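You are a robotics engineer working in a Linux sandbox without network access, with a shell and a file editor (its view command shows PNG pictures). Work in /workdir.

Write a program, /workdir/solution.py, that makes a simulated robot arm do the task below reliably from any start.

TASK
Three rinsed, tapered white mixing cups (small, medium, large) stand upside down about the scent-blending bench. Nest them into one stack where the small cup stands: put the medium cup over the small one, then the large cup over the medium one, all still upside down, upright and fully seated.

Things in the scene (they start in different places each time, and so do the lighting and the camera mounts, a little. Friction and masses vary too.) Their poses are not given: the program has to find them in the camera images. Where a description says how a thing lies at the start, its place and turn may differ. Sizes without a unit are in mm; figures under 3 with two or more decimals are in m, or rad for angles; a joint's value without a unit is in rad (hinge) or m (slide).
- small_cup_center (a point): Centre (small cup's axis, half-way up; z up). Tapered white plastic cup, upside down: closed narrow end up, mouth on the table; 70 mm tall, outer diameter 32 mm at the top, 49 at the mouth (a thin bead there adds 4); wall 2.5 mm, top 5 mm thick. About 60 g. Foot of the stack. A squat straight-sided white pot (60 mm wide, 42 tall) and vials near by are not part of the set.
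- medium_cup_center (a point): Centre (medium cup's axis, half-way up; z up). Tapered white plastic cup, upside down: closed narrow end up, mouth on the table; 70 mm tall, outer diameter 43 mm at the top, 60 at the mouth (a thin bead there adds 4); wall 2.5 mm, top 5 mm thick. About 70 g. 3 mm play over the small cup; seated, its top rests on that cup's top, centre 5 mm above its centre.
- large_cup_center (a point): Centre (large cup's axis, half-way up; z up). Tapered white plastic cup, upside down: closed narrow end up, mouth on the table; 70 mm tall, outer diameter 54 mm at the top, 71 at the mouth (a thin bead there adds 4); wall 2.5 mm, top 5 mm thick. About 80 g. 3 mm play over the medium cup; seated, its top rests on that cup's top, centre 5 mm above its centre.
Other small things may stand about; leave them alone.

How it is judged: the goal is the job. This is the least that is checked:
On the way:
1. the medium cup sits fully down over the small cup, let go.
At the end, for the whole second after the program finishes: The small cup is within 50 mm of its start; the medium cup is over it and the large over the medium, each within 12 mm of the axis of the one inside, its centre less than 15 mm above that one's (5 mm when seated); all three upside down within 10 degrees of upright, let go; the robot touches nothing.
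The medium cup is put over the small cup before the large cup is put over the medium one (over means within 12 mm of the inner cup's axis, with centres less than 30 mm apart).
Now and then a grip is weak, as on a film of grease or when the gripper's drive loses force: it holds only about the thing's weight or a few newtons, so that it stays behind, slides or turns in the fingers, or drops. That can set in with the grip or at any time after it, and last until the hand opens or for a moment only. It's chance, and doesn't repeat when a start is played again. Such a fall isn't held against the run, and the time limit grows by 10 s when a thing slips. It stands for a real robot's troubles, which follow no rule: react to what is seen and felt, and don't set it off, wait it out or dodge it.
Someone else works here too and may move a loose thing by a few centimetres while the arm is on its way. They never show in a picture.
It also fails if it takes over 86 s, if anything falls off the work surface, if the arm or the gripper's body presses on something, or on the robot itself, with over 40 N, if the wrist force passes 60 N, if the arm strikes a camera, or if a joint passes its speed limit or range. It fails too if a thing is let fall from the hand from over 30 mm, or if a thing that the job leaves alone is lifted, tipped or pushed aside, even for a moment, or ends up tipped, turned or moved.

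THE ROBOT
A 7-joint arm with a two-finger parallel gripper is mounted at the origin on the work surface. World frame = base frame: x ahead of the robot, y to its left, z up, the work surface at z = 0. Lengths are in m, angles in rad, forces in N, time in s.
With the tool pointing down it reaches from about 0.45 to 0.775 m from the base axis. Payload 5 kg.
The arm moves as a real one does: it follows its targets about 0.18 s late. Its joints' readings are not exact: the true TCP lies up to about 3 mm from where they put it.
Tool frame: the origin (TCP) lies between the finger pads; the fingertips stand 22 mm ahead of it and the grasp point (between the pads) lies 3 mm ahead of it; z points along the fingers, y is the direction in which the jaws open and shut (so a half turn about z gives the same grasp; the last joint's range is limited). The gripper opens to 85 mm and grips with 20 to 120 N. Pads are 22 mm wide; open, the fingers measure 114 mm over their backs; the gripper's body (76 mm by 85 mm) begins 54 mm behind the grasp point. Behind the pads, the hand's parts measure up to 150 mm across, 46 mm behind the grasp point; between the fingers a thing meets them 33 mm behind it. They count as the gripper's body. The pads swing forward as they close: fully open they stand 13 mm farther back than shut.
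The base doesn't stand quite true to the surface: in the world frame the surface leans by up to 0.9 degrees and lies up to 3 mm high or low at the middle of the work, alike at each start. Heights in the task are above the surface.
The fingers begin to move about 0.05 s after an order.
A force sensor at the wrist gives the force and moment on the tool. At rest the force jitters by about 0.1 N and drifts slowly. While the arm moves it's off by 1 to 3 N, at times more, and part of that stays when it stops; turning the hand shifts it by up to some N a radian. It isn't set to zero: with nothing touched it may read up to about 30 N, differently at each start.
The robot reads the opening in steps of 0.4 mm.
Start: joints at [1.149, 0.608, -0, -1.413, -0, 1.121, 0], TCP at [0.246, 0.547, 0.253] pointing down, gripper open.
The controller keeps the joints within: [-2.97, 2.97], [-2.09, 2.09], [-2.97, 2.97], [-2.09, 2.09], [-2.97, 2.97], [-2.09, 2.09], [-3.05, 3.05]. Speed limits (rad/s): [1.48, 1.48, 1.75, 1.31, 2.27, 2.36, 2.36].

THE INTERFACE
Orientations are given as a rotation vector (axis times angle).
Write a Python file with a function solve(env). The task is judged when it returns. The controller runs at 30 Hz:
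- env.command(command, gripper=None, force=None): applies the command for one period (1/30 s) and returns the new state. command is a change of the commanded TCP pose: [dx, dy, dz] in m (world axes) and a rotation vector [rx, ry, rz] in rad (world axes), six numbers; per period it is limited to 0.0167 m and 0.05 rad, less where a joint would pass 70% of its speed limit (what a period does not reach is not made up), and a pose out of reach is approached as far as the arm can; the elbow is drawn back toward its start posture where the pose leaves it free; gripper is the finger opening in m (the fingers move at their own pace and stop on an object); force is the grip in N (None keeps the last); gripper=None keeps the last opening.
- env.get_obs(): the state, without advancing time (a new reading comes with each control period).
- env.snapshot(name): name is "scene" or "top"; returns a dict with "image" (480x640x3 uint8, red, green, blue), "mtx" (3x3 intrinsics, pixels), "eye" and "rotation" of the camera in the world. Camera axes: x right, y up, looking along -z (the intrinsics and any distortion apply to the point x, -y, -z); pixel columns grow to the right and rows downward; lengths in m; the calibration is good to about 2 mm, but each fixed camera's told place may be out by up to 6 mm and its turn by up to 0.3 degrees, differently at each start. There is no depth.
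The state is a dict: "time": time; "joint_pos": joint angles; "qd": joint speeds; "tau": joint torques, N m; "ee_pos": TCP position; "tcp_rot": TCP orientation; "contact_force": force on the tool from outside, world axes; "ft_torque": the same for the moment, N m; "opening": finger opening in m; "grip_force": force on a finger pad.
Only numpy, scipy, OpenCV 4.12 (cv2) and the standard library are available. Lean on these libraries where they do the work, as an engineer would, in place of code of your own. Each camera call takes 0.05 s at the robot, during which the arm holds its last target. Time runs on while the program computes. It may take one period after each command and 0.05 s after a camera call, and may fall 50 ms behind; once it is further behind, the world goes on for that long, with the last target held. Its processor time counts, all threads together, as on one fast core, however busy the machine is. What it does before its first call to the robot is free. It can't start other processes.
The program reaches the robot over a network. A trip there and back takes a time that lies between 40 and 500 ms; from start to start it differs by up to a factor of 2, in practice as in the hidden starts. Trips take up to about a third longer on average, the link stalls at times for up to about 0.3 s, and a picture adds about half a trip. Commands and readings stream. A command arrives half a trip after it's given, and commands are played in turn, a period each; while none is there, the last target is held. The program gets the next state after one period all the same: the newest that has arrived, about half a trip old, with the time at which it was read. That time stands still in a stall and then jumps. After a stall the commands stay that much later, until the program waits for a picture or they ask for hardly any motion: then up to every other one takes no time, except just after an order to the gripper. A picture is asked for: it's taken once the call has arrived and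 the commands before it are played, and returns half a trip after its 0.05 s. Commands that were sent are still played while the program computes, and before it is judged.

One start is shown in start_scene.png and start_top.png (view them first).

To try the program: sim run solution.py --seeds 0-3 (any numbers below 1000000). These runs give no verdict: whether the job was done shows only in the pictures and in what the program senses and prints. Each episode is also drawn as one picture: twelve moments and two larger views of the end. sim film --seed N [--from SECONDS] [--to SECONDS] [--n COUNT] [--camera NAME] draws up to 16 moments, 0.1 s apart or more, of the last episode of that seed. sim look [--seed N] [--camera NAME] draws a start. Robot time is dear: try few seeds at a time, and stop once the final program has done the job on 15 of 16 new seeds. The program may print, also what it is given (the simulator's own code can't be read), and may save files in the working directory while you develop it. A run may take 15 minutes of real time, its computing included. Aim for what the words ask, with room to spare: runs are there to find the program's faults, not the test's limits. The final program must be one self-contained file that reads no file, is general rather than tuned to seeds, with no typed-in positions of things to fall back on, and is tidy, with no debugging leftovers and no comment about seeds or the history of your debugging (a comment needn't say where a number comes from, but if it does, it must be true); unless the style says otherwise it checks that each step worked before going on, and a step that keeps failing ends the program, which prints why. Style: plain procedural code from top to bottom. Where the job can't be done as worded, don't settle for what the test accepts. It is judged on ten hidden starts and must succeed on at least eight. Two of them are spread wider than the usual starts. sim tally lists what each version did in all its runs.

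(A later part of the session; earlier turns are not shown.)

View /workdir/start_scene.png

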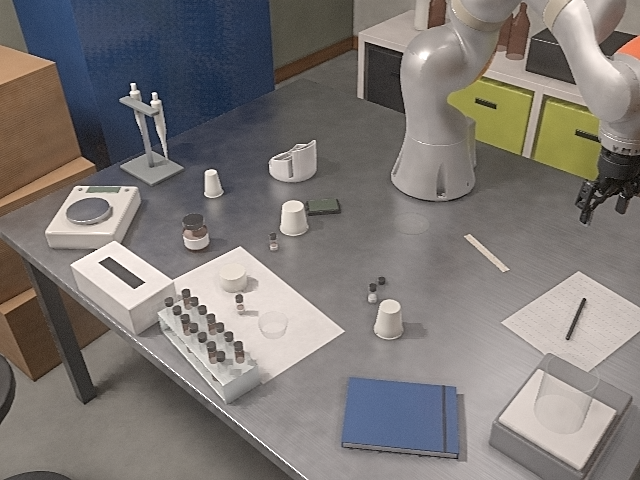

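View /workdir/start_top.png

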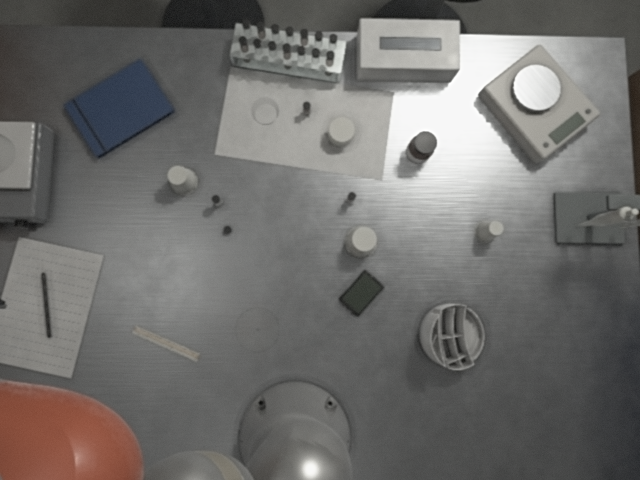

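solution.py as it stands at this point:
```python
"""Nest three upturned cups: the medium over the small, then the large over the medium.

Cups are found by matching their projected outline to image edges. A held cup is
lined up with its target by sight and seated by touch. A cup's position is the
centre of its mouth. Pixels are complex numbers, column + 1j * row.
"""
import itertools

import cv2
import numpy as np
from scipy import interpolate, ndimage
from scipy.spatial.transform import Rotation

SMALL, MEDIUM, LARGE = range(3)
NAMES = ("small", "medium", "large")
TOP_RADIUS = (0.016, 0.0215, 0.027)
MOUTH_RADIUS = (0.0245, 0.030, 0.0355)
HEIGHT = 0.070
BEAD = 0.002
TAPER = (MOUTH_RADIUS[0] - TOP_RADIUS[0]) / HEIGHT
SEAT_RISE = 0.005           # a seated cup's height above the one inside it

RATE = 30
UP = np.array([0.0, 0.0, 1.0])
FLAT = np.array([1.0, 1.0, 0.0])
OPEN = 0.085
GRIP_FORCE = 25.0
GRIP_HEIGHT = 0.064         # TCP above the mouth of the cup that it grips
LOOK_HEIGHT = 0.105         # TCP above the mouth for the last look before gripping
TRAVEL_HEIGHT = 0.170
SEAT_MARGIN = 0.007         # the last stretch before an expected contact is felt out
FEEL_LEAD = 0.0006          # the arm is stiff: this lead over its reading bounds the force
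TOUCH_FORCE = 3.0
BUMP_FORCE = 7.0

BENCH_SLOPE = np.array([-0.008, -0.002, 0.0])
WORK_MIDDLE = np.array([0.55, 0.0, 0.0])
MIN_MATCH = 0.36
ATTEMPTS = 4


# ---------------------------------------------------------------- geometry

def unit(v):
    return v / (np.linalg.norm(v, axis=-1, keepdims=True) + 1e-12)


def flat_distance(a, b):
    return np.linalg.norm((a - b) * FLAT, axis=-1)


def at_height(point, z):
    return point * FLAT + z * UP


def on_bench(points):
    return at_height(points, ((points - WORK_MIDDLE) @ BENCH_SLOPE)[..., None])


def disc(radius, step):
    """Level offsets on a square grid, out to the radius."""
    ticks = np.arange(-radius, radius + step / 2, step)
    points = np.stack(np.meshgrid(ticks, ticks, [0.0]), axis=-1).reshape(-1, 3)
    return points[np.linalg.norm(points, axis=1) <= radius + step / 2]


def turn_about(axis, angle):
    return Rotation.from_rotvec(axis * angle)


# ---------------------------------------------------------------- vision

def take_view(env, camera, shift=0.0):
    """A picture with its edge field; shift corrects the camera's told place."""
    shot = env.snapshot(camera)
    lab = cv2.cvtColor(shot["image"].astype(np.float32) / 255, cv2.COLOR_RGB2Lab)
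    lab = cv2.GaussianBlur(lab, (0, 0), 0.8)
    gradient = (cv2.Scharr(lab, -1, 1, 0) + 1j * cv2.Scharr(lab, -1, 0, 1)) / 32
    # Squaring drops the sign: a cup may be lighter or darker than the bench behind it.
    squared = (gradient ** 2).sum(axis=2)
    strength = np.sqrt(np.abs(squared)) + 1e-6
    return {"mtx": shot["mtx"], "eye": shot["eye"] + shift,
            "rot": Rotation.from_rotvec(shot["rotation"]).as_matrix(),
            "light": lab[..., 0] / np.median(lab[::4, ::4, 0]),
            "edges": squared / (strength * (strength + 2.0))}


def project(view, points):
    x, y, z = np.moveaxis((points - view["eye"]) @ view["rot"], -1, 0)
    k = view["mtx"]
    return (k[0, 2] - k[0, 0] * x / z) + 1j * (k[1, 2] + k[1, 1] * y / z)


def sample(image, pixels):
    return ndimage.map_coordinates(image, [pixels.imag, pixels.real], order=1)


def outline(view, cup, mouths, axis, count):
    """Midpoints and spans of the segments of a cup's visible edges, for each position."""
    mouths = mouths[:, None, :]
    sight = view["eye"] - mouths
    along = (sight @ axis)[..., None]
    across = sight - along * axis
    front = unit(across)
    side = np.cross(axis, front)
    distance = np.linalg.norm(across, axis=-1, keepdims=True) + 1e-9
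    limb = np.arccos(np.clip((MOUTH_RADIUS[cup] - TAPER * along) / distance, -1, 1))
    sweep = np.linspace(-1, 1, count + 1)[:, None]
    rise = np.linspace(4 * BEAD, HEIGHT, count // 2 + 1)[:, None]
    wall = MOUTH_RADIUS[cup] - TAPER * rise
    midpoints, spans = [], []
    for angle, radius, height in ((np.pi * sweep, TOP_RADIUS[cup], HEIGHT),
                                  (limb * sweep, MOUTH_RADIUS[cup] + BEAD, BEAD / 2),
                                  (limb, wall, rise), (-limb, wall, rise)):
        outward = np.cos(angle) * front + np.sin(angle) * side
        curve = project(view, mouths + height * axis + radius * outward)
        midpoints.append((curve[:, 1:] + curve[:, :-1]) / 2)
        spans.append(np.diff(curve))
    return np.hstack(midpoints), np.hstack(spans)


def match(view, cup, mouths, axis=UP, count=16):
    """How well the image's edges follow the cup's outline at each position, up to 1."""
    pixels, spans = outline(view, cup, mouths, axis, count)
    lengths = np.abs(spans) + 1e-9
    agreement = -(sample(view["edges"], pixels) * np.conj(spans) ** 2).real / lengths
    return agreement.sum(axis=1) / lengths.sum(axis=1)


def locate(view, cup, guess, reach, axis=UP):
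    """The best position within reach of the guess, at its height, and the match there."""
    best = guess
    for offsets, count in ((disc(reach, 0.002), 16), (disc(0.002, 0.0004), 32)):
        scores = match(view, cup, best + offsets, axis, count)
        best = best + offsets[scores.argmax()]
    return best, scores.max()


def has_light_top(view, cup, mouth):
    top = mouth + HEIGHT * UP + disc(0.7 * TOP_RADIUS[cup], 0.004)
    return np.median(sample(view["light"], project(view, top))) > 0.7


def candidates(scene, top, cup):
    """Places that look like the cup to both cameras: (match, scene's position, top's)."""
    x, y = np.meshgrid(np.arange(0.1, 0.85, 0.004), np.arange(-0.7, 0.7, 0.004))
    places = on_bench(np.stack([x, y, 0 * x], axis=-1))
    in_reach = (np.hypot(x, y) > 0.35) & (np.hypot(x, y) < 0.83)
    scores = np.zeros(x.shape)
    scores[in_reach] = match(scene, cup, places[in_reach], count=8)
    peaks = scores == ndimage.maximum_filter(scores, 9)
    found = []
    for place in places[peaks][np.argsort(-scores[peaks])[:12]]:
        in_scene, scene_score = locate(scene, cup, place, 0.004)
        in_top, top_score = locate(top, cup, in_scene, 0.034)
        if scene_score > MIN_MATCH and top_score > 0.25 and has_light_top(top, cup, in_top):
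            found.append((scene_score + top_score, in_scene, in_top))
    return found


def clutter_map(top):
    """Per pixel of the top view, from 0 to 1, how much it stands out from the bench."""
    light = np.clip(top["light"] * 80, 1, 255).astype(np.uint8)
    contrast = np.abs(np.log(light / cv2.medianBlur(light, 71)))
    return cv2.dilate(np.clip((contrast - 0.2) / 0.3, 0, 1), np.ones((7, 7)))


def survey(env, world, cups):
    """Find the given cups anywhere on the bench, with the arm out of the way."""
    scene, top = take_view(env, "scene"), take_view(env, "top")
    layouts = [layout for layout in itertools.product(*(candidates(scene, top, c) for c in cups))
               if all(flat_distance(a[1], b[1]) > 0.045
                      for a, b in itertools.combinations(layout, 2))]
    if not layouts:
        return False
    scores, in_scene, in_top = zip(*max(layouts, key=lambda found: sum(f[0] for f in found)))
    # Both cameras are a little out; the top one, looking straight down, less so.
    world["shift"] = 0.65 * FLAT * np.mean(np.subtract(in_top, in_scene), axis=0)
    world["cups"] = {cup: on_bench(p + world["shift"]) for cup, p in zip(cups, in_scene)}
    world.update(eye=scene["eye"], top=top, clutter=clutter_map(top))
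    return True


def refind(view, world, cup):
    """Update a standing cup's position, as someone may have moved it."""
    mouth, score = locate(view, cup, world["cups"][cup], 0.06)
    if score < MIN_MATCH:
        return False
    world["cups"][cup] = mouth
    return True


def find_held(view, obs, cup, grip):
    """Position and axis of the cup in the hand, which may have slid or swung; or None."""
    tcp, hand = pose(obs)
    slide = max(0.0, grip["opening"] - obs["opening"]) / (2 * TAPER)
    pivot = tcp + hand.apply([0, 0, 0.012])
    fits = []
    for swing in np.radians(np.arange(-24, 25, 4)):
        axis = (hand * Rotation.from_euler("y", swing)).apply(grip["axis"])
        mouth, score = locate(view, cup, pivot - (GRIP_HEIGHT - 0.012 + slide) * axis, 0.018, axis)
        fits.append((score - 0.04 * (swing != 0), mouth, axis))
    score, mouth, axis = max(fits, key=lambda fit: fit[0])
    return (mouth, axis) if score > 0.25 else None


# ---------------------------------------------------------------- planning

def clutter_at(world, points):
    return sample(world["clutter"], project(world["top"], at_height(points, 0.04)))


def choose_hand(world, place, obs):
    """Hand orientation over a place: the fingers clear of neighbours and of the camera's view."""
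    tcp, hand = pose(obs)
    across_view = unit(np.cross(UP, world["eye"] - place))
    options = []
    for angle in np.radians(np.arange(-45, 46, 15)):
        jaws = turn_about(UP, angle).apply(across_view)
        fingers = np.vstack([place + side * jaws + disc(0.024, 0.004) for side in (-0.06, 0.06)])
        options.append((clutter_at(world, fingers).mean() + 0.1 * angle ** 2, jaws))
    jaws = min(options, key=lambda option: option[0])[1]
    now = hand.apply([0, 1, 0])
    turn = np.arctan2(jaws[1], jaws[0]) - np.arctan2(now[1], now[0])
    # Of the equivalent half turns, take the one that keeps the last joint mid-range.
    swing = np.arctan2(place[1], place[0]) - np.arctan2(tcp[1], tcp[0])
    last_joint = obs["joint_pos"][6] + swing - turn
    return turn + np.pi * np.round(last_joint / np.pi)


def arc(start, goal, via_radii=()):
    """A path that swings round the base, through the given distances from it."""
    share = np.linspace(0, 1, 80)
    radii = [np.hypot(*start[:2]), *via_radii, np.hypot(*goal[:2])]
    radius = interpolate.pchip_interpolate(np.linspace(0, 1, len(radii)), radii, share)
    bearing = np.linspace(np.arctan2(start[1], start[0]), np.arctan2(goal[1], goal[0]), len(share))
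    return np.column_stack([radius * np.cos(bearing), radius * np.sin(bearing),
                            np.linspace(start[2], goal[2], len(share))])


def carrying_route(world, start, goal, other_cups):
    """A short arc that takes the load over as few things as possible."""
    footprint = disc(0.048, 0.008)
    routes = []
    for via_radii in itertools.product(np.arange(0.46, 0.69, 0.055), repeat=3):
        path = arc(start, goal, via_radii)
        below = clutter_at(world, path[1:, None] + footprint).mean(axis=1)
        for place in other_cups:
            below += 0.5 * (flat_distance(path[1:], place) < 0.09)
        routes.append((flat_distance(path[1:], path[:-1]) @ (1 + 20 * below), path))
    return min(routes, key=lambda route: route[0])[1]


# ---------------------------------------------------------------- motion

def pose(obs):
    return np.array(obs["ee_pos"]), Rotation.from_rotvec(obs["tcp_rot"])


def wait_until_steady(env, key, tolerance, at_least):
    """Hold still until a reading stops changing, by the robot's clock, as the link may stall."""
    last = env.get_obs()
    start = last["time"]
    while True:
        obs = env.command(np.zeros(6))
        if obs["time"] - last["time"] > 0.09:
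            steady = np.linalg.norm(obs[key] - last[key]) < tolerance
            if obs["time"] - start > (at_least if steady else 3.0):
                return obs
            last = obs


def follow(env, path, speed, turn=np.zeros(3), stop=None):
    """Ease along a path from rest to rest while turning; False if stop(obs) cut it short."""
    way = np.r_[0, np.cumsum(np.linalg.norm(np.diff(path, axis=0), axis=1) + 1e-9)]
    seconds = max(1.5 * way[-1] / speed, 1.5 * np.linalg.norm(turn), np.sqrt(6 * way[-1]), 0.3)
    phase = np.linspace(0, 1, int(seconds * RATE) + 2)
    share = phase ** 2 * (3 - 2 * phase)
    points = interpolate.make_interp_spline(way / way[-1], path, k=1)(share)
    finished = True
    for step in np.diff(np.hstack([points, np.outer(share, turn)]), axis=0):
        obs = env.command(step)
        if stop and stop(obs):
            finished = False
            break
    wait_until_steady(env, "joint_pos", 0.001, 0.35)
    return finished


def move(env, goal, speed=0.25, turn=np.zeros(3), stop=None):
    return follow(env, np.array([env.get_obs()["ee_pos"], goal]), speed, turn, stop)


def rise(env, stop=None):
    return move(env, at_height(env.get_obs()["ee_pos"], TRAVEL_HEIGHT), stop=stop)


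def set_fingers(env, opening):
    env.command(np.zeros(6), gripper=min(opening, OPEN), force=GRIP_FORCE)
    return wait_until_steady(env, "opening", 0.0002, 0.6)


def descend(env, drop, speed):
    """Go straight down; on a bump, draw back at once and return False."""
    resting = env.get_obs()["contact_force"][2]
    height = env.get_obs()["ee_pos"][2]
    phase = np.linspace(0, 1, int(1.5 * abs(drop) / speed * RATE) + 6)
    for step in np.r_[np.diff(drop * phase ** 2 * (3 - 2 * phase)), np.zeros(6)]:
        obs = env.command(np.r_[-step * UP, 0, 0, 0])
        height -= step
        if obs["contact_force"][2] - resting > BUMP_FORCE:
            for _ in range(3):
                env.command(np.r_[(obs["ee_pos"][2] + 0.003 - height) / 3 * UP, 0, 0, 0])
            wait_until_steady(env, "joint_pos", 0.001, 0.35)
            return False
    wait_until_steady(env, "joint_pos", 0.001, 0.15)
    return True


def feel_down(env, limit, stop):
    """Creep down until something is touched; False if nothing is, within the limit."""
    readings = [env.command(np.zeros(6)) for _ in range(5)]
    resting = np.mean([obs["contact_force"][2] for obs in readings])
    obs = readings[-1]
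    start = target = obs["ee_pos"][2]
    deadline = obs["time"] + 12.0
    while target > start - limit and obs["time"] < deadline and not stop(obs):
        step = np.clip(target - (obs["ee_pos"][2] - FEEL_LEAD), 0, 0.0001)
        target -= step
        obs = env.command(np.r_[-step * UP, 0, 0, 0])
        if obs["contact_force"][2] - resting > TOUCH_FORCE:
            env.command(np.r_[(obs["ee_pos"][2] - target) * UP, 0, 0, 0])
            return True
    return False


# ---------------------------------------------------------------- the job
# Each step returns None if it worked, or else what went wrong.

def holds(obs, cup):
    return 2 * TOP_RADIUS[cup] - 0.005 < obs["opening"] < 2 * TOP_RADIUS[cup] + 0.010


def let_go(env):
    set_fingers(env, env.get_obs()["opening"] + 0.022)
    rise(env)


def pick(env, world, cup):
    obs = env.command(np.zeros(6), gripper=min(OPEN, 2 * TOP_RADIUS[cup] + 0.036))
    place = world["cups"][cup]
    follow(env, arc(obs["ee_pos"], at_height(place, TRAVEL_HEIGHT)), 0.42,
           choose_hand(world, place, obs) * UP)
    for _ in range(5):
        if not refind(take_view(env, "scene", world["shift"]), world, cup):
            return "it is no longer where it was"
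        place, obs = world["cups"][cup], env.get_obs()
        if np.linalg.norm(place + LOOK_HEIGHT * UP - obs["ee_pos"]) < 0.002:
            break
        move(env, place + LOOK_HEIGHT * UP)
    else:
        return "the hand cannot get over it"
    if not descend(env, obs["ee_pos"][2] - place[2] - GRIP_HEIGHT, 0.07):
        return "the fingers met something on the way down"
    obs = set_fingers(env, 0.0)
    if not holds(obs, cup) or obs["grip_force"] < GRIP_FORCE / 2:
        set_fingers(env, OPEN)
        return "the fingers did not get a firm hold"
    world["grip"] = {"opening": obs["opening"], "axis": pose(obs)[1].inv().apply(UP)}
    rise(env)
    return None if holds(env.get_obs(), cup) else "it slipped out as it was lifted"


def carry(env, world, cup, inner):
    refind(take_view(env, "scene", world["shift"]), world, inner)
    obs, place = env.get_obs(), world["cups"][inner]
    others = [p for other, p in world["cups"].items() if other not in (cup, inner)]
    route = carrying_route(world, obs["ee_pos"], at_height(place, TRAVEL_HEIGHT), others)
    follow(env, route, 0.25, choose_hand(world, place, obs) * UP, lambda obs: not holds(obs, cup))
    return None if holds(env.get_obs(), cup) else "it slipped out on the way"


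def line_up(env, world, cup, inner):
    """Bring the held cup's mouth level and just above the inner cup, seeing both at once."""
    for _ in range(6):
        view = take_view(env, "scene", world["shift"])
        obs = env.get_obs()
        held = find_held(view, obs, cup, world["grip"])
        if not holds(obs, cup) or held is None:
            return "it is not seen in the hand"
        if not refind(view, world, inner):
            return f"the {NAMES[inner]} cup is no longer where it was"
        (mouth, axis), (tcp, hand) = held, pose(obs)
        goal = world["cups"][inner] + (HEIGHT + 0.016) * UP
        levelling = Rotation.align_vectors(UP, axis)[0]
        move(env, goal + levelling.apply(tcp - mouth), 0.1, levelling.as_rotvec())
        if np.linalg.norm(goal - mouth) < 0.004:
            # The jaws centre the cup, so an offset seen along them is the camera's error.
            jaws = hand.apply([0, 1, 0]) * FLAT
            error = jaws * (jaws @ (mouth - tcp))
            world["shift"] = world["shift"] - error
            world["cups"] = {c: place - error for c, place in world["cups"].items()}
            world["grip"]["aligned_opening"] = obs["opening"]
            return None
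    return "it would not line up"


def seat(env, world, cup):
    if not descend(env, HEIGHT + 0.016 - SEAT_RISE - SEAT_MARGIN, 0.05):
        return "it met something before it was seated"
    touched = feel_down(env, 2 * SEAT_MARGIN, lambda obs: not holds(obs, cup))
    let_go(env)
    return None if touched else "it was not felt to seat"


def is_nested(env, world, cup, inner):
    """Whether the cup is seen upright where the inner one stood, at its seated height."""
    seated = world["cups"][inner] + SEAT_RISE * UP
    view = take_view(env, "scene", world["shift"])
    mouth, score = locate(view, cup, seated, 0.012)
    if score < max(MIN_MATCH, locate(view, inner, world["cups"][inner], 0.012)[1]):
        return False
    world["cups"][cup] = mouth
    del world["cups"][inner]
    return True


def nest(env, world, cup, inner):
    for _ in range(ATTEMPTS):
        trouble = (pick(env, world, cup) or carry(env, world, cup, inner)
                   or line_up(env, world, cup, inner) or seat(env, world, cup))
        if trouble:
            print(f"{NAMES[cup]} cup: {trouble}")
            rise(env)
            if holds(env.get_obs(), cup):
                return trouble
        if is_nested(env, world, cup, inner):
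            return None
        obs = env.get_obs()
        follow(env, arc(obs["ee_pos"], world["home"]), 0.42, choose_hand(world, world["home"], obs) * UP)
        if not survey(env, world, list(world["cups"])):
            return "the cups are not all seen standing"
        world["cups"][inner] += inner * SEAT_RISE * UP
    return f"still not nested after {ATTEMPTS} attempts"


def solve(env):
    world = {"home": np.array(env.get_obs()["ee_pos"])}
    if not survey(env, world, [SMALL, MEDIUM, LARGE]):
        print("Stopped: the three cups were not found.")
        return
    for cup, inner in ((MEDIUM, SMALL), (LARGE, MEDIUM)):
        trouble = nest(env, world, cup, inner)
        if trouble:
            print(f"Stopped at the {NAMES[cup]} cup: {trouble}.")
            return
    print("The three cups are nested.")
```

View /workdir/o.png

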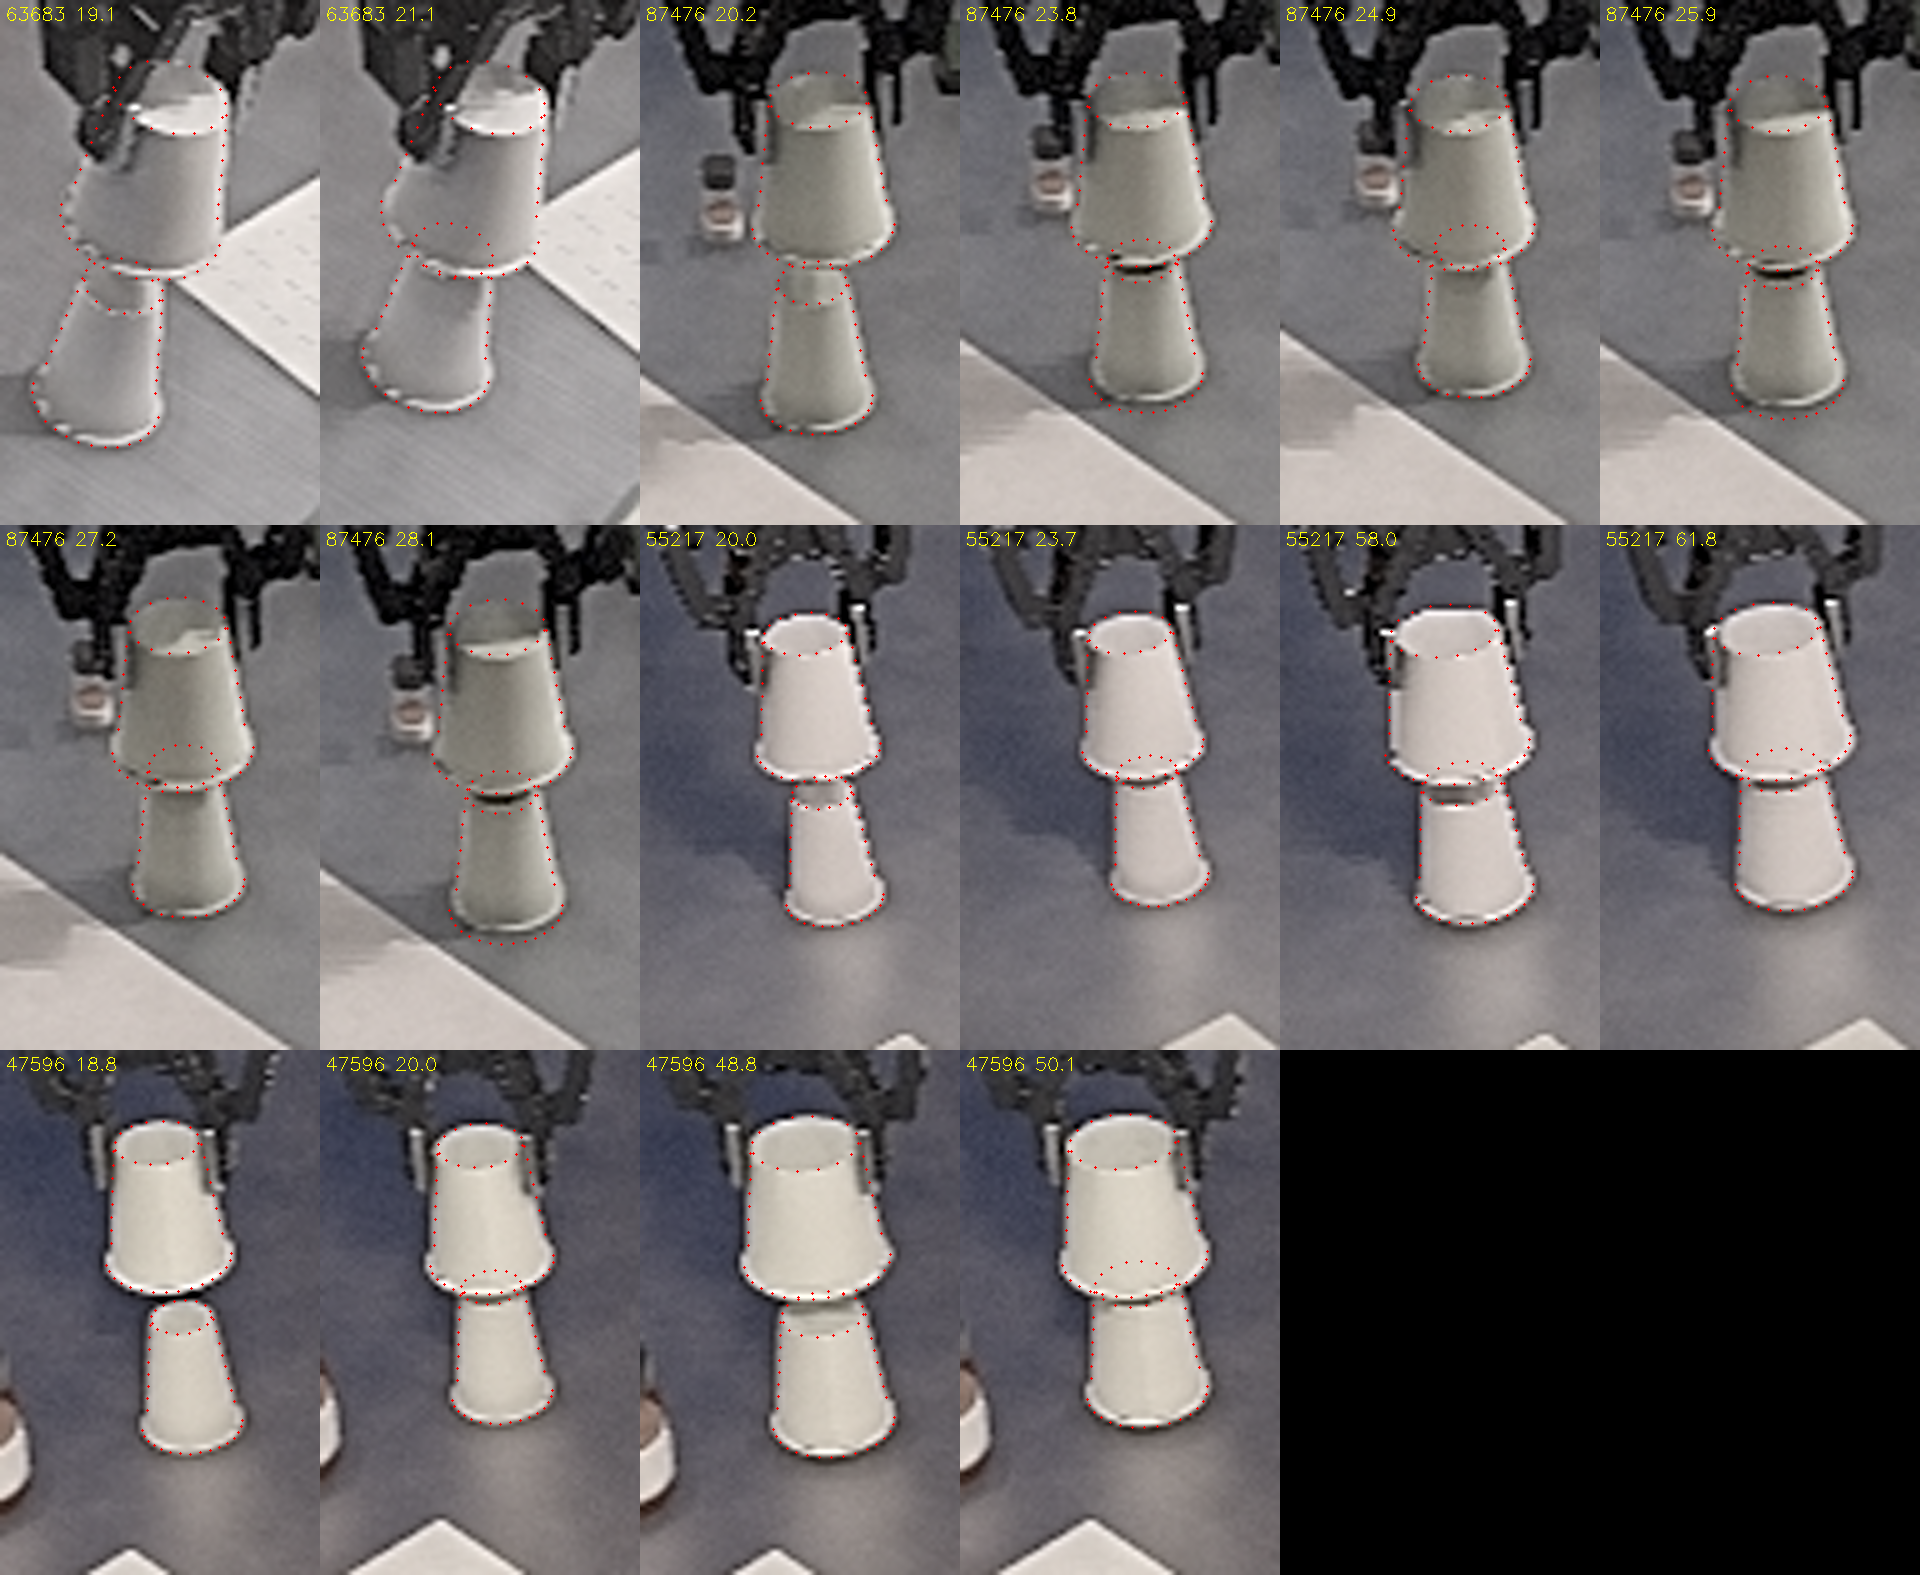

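```bash
cd /workdir; cat > ed.py <<'E'
import re
s=open('solution.py').read()
def rep(a,b,n=1):
    global s
    assert s.count(a)>=1,a
    s=s.replace(a,b)
def fn(name,new):
    global s
    m=re.search(r'^def %s\(.*?(?=\n\n\n|\Z)'%name,s,re.S|re.M); assert m,name
    s=s[:m.start()]+new.strip('\n')+s[m.end():]
def save(): open('solution.py','w').write(s.rstrip()+'\n')
E
cat > e1.py <<'E'
from ed import *
rep('"joint_pos", 0.001','"ee_pos", 0.0003')
rep('def outline(view, cup, mouths, axis, count):\n    """Midpoints and spans of the segments of a cup\'s visible edges, for each position."""','def outline(view, cup, mouths, axis, count, up_to=HEIGHT):\n    """Midpoints and spans of the segments of a cup\'s edges up to a height, for each position."""')
rep('np.linspace(4 * BEAD, HEIGHT,','np.linspace(4 * BEAD, up_to,')
rep('''    midpoints, spans = [], []
    for angle, radius, height in ((np.pi * sweep, TOP_RADIUS[cup], HEIGHT),
                                  (limb * sweep, MOUTH_RADIUS[cup] + BEAD, BEAD / 2),
                                  (limb, wall, rise), (-limb, wall, rise)):
''','''    curves = [(limb * sweep, MOUTH_RADIUS[cup] + BEAD, BEAD / 2),
              (limb, wall, rise), (-limb, wall, rise)]
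    if up_to == HEIGHT:
        curves.append((np.pi * sweep, TOP_RADIUS[cup], HEIGHT))
    midpoints, spans = [], []
    for angle, radius, height in curves:
''')
rep('axis=UP, count=16):','axis=UP, count=16, up_to=HEIGHT):')
rep('outline(view, cup, mouths, axis, count)\n','outline(view, cup, mouths, axis, count, up_to)\n')
rep('reach, axis=UP):','reach, axis=UP, up_to=HEIGHT):')
rep('best + offsets, axis, count)','best + offsets, axis, count, up_to)')
rep('''        if scene_score > MIN_MATCH and top_score > 0.25 and has_light_top(top, cup, in_top):''','''        if scene_score + top_score > MIN_PAIR_MATCH and has_light_top(top, cup, in_top):''')
rep('MIN_MATCH = 0.36\n','MIN_MATCH = 0.33            # outline match that counts as a cup, in one view\nMIN_PAIR_MATCH = 0.82       # the same, summed over both views\n')
rep('FEEL_LEAD = 0.0006','FEEL_LEAD = 0.0008')
rep('0, 0.0001)','0, 0.00012)')
rep('TRAVEL_HEIGHT = 0.170\n','TRAVEL_HEIGHT = 0.170\nHOVER_GAP = 0.016           # between a lined-up cup\'s mouth and the top of the cup below\n')
fn('survey','''
def survey(env, world, cups):
    """Find the given cups standing anywhere on the bench, with the arm out of the way."""
    scene, top = take_view(env, "scene"), take_view(env, "top")
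    world.update(eye=scene["eye"], top=top, clutter=clutter_map(top))
    found = [candidates(scene, top, cup) for cup in cups]
    rivals = sum(found, [])
    found = [[a for a in places
              if not any(flat_distance(a[1], b[1]) < 0.03 and b[0] > a[0] + 0.1 for b in rivals)]
             for places in found]
    layouts = [layout for layout in itertools.product(*found)
               if all(flat_distance(a[1], b[1]) > 0.045
                      for a, b in itertools.combinations(layout, 2))]
    if not layouts:
        return False
    _, in_scene, in_top = zip(*max(layouts, key=lambda layout: sum(a[0] for a in layout)))
    # Both cameras are a little out; the top one, looking straight down, matters less so.
    world.setdefault("shift", 0.65 * FLAT * np.mean(np.subtract(in_top, in_scene), axis=0))
    scene["eye"] = scene["eye"] + world["shift"]
    for cup, place in zip(cups, in_scene):
        guess = on_bench(place + world["shift"]) + world["raised"].get(cup, 0.0) * UP
        world["cups"][cup] = locate(scene, cup, guess, 0.016)[0]
    return True
''')
fn('refind','''
def refind(view, world, cup, up_to=HEIGHT):
    """Check where a cup stands, as someone may have moved it; False if it is not seen."""
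    known = world["cups"][cup]
    score_there = locate(view, cup, known, 0.0, up_to=up_to)[1]
    mouth, score = locate(view, cup, known, 0.06, up_to=up_to)
    if score < MIN_MATCH:
        return False
    if score > score_there + 0.06:
        world["cups"][cup] = mouth
    return True
''')
fn('choose_hand','''
def choose_turn(world, place, obs):
    """The hand's turn on going to a place: fingers clear of neighbours and of the camera's view."""
    tcp, hand = pose(obs)
    across_view = unit(np.cross(UP, world["eye"] - place))
    options = []
    for angle in np.radians(np.arange(-45, 46, 15)):
        jaws = turn_about(UP, angle).apply(across_view)
        fingers = np.vstack([place + side * jaws + disc(0.024, 0.004) for side in (-0.068, 0.068)])
        options.append((clutter_at(world, fingers).mean() + 0.2 * angle ** 2, jaws))
    jaws = min(options, key=lambda option: option[0])[1]
    turns = bearing(jaws) - bearing(hand.apply([0, 1, 0])) + np.pi * np.arange(-3, 4)
    last_joint = obs["joint_pos"][6] + bearing(place) - bearing(tcp) - turns
    return min(turns[np.abs(last_joint) < 2.3], key=abs) * UP
''')
rep('def at_height(','def bearing(v):\n    return np.arctan2(v[1], v[0])\n\n\ndef at_height(')
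rep('''    bearing = np.linspace(np.arctan2(start[1], start[0]), np.arctan2(goal[1], goal[0]), len(share))
    return np.column_stack([radius * np.cos(bearing), radius * np.sin(bearing),''','''    angle = np.linspace(bearing(start), bearing(goal), len(share))
    return np.column_stack([radius * np.cos(angle), radius * np.sin(angle),''')
fn('descend','''
def descend(env, drop, speed, stop=None):
    """Go straight down; on a bump or on stop(obs), draw back at once and return False."""
    obs = env.get_obs()
    resting, height = obs["contact_force"][2], obs["ee_pos"][2]
    for step in np.r_[np.diff(drop * ease(1.5 * abs(drop) / speed + 0.2)), np.zeros(6)]:
        obs = env.command(np.r_[-step * UP, 0, 0, 0])
        height -= step
        if obs["contact_force"][2] - resting > BUMP_FORCE or (stop and stop(obs)):
            for _ in range(3):
                env.command(np.r_[(obs["ee_pos"][2] + 0.003 - height) / 3 * UP, 0, 0, 0])
            wait_until_steady(env, "ee_pos", 0.0003, 0.35)
            return False
    wait_until_steady(env, "ee_pos", 0.0003, 0.0)
    return True
''')
rep('''    phase = np.linspace(0, 1, int(seconds * RATE) + 2)
    share = phase ** 2 * (3 - 2 * phase)
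''','    share = ease(seconds)\n')
rep('def wait_until_steady','''def ease(seconds):
    """The share of a move that is done after each period."""
    phase = np.linspace(0, 1, int(seconds * RATE) + 2)
    return phase ** 2 * (3 - 2 * phase)


def wait_until_steady''')
import ed
ed.s=ed.s[:ed.s.index('def holds(')]+'''def holds(obs, cup):
    return (2 * TOP_RADIUS[cup] - 0.005 < obs["opening"] < 2 * TOP_RADIUS[cup] + 0.010)


def let_go(env):
    set_fingers(env, env.get_obs()["opening"] + 0.022)
    rise(env)


def travel(env, world, goal):
    obs = env.get_obs()
    follow(env, arc(obs["ee_pos"], goal), 0.45, choose_turn(world, goal, obs))


def pick(env, world, cup):
    env.command(np.zeros(6), gripper=OPEN)
    travel(env, world, at_height(world["cups"][cup], TRAVEL_HEIGHT))
    for _ in range(5):
        if not refind(take_view(env, "scene", world["shift"]), world, cup):
            return "it is no longer where it was"
        place, obs = world["cups"][cup], env.get_obs()
        if np.linalg.norm(place + LOOK_HEIGHT * UP - obs["ee_pos"]) < 0.002:
            break
        move(env, place + LOOK_HEIGHT * UP)
    else:
        return "the hand cannot get over it"
    if not descend(env, obs["ee_pos"][2] - place[2] - GRIP_HEIGHT, 0.07):
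        return "the fingers met something on the way down"
    obs = set_fingers(env, 0.0)
    if not holds(obs, cup) or obs["grip_force"] < GRIP_FORCE / 2:
        set_fingers(env, OPEN)
        return "the fingers did not get a firm hold"
    world["grip"] = {"opening": obs["opening"], "axis": pose(obs)[1].inv().apply(UP)}
    rise(env)
    return None if holds(env.get_obs(), cup) else "it slipped out as it was lifted"


def carry(env, world, cup, place):
    obs = env.get_obs()
    others = [p for other, p in world["cups"].items() if other != cup]
    route = carrying_route(world, obs["ee_pos"], at_height(place, TRAVEL_HEIGHT), others)
    follow(env, route, 0.25, choose_turn(world, place, obs), lambda obs: not holds(obs, cup))
    return None if holds(env.get_obs(), cup) else "it slipped out on the way"


def line_up(env, world, cup, inner):
    """Bring the held cup's mouth level and just above the inner cup, seeing both at once."""
    for _ in range(5):
        view = take_view(env, "scene", world["shift"])
        obs = env.get_obs()
        held = find_held(view, obs, cup, world["grip"])
        if not holds(obs, cup) or held is None:
            return "it is not seen in the hand"
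        if not refind(view, world, inner, up_to=0.7 * HEIGHT):
            return f"the {NAMES[inner]} cup is no longer where it was"
        (mouth, axis), (tcp, hand) = held, pose(obs)
        goal = world["cups"][inner] + (HEIGHT + HOVER_GAP) * UP
        levelling = Rotation.align_vectors(UP, axis)[0]
        move(env, goal + levelling.apply(tcp - mouth), 0.1, levelling.as_rotvec())
        if np.linalg.norm(goal - mouth) < 0.004 and not has_slid(obs, env.get_obs()):
            # The jaws centre the cup, so an offset seen along them is the camera's error.
            jaws = hand.apply([0, 1, 0]) * FLAT
            error = jaws * (jaws @ (mouth - tcp))
            world["shift"] = world["shift"] - error
            world["cups"] = {c: place - error for c, place in world["cups"].items()}
            return None
    return "it would not line up"


def set_down(env, cup, drop):
    """Lower the held cup by about the drop until it is felt to rest, and let go of it."""
    before = env.get_obs()
    if not descend(env, drop - SEAT_MARGIN, 0.06, lambda obs: has_slid(before, obs)):
        return "it slid or met something on the way down"
    touched = feel_down(env, 2 * SEAT_MARGIN, lambda obs: not holds(obs, cup))
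    let_go(env)
    return None if touched else "it was not felt to come to rest"


def put_back(env, world, cup):
    """Return the held cup to the free spot that it was taken from."""
    place = world["cups"][cup]
    if not carry(env, world, cup, place):
        obs = env.get_obs()
        set_down(env, cup, obs["ee_pos"][2] - place[2] - GRIP_HEIGHT - slide(world["grip"], obs))
        rise(env)


def check_nested(env, world, cup, inner):
    """Check that the cup, and not the inner one, is now seen upright where that one stood."""
    view, place = take_view(env, "scene", world["shift"]), world["cups"][inner]
    mouth, score = locate(view, cup, place + SEAT_RISE * UP, 0.03)
    if score < max(MIN_MATCH, locate(view, inner, place, 0.05)[1]):
        return f"it is not seen over the {NAMES[inner]} cup"
    world["cups"][cup] = mouth
    return None


def check_seated(env, world, cup):
    """Touch the top of a cup that slipped onto the stack, to learn if it went fully down."""
    env.command(np.zeros(6), gripper=0.0)
    above = world["cups"][cup] + (HEIGHT + FINGERTIP + SEAT_MARGIN) * UP
    travel(env, world, at_height(above, TRAVEL_HEIGHT))
    seated = (descend(env, TRAVEL_HEIGHT - above[2], 0.05)
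              and feel_down(env, 2 * SEAT_MARGIN, lambda obs: False))
    rise(env)
    return None if seated else "it slipped onto the stack but is not seated"


def nest(env, world, cup, inner):
    """Put the cup over the inner one, looking afresh and trying again after any trouble."""
    for _ in range(ATTEMPTS):
        trouble = (pick(env, world, cup)
                   or carry(env, world, cup, world["cups"][inner])
                   or line_up(env, world, cup, inner)
                   or set_down(env, cup, HEIGHT + HOVER_GAP - SEAT_RISE)
                   or check_nested(env, world, cup, inner))
        if not trouble:
            return None
        print(f"Trouble with the {NAMES[cup]} cup: {trouble}.")
        rise(env)
        if holds(env.get_obs(), cup):
            put_back(env, world, cup)
        if holds(env.get_obs(), cup):
            return "it could not be put down"
        if not check_nested(env, world, cup, inner):
            return check_seated(env, world, cup)
        travel(env, world, world["home"])
        if not survey(env, world, list(world["cups"])):
            return "the cups are not all seen standing"
    return f"still not nested after {ATTEMPTS} attempts"


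def solve(env):
    world = {"home": np.array(env.get_obs()["ee_pos"]), "cups": {}, "raised": {}}
    if not any(survey(env, world, [SMALL, MEDIUM, LARGE]) for _ in range(ATTEMPTS)):
        print("Stopped: the three cups were not found.")
        return
    for cup, inner in ((MEDIUM, SMALL), (LARGE, MEDIUM)):
        trouble = nest(env, world, cup, inner)
        if trouble:
            print(f"Stopped at the {NAMES[cup]} cup: {trouble}.")
            return
        del world["cups"][inner]
        world["raised"][cup] = world["raised"].get(inner, 0.0) + SEAT_RISE
    print("The three cups are nested.")
'''
rep('    slide = max(0.0, grip["opening"] - obs["opening"]) / (2 * TAPER)\n','    hang = GRIP_HEIGHT - 0.012 + slide(grip, obs)\n')
rep('(GRIP_HEIGHT - 0.012 + slide) * axis','hang * axis')
rep('def find_held','''def slide(before, now):
    """How far a held cup has slid down between two readings: the jaws follow its taper."""
    return max(0.0, before["opening"] - now["opening"]) / (2 * TAPER)


def find_held''')
rep('def let_go','''def has_slid(before, now):
    return slide(before, now) > 0.004


def let_go''')
rep('OPEN = 0.085\n','OPEN = 0.085\nFINGERTIP = 0.022           # ahead of the TCP, with the fingers shut\n')
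save()
E
python3 e1.py
sed -i "s/'seat'/'set_down','check_seated'/g; s/is_nested/check_nested/g; s/{n} -> {r} tcp/{n} -> {r if not isinstance(r,dict) else ''} tcp/" trace.txt
cat solution.py trace.txt > dev.py; sim run dev.py --seeds 0,1,4,6,7,11
```

```text
seed 0: ran (49.73 s, 1.67 s of it while the program computed)
  peaks (forces smoothed over 0.04 s; joint_speed as a share of its limit): {'wrist_N': 15.75, 'joint_speed': 0.47}
  printed:
    The three cups are nested.
    tag 63683 [' 7.3', ' 8.0']
seed 1: ran (75.53 s, 2.4 s of it while the program computed)
  peaks (forces smoothed over 0.04 s; joint_speed as a share of its limit): {'wrist_N': 12.56, 'joint_speed': 0.54}
  printed:
    Trouble with the large cup: it slid or met something on the way down.
    The three cups are nested.
    tag 87476 [' 6.6', ' 10.0', ' 7.1']
seed 4: ran (46.28 s, 1.52 s of it while the program computed)
  peaks (forces smoothed over 0.04 s; joint_speed as a share of its limit): {'wrist_N': 15.52, 'joint_speed': 0.57}
  printed:
    The three cups are nested.
    tag 23268 [' 8.5', ' 5.8']
seed 6: ran (46.1 s, 1.57 s of it while the program computed)
  peaks (forces smoothed over 0.04 s; joint_speed as a share of its limit): {'wrist_N': 14.9, 'joint_speed': 0.45}
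  printed:
    The three cups are nested.
    tag 79503 [' 8.7', ' 8.5']
seed 7: ran (58.84 s, 1.41 s of it while the program computed)
  peaks (forces smoothed over 0.04 s; joint_speed as a share of its limit): {'wrist_N': 13.91, 'joint_speed': 0.51}
  printed:
    Trouble with the large cup: it was not felt to come to rest.
    The three cups are nested.
    tag 01964 [' 8.7', ' 13.3', ' 7.1']
seed 11: ran (48.02 s, 1.58 s of it while the program computed)
  peaks (forces smoothed over 0.04 s; joint_speed as a share of its limit): {'wrist_N': 13.86, 'joint_speed': 0.48}
  printed:
    The three cups are nested.
    tag 09432 [' 7.1', ' 4.8']
seed 0 drawn, picture: /workdir/pics/film_24_0.png
seed 1 drawn, picture: /workdir/pics/film_24_1.png
seed 4 drawn, picture: /workdir/pics/film_24_4.png
seed 6 drawn, picture: /workdir/pics/film_24_6.png
seed 7 drawn, picture: /workdir/pics/film_24_7.png
seed 11 drawn, picture: /workdir/pics/film_24_11.png
6 run
```

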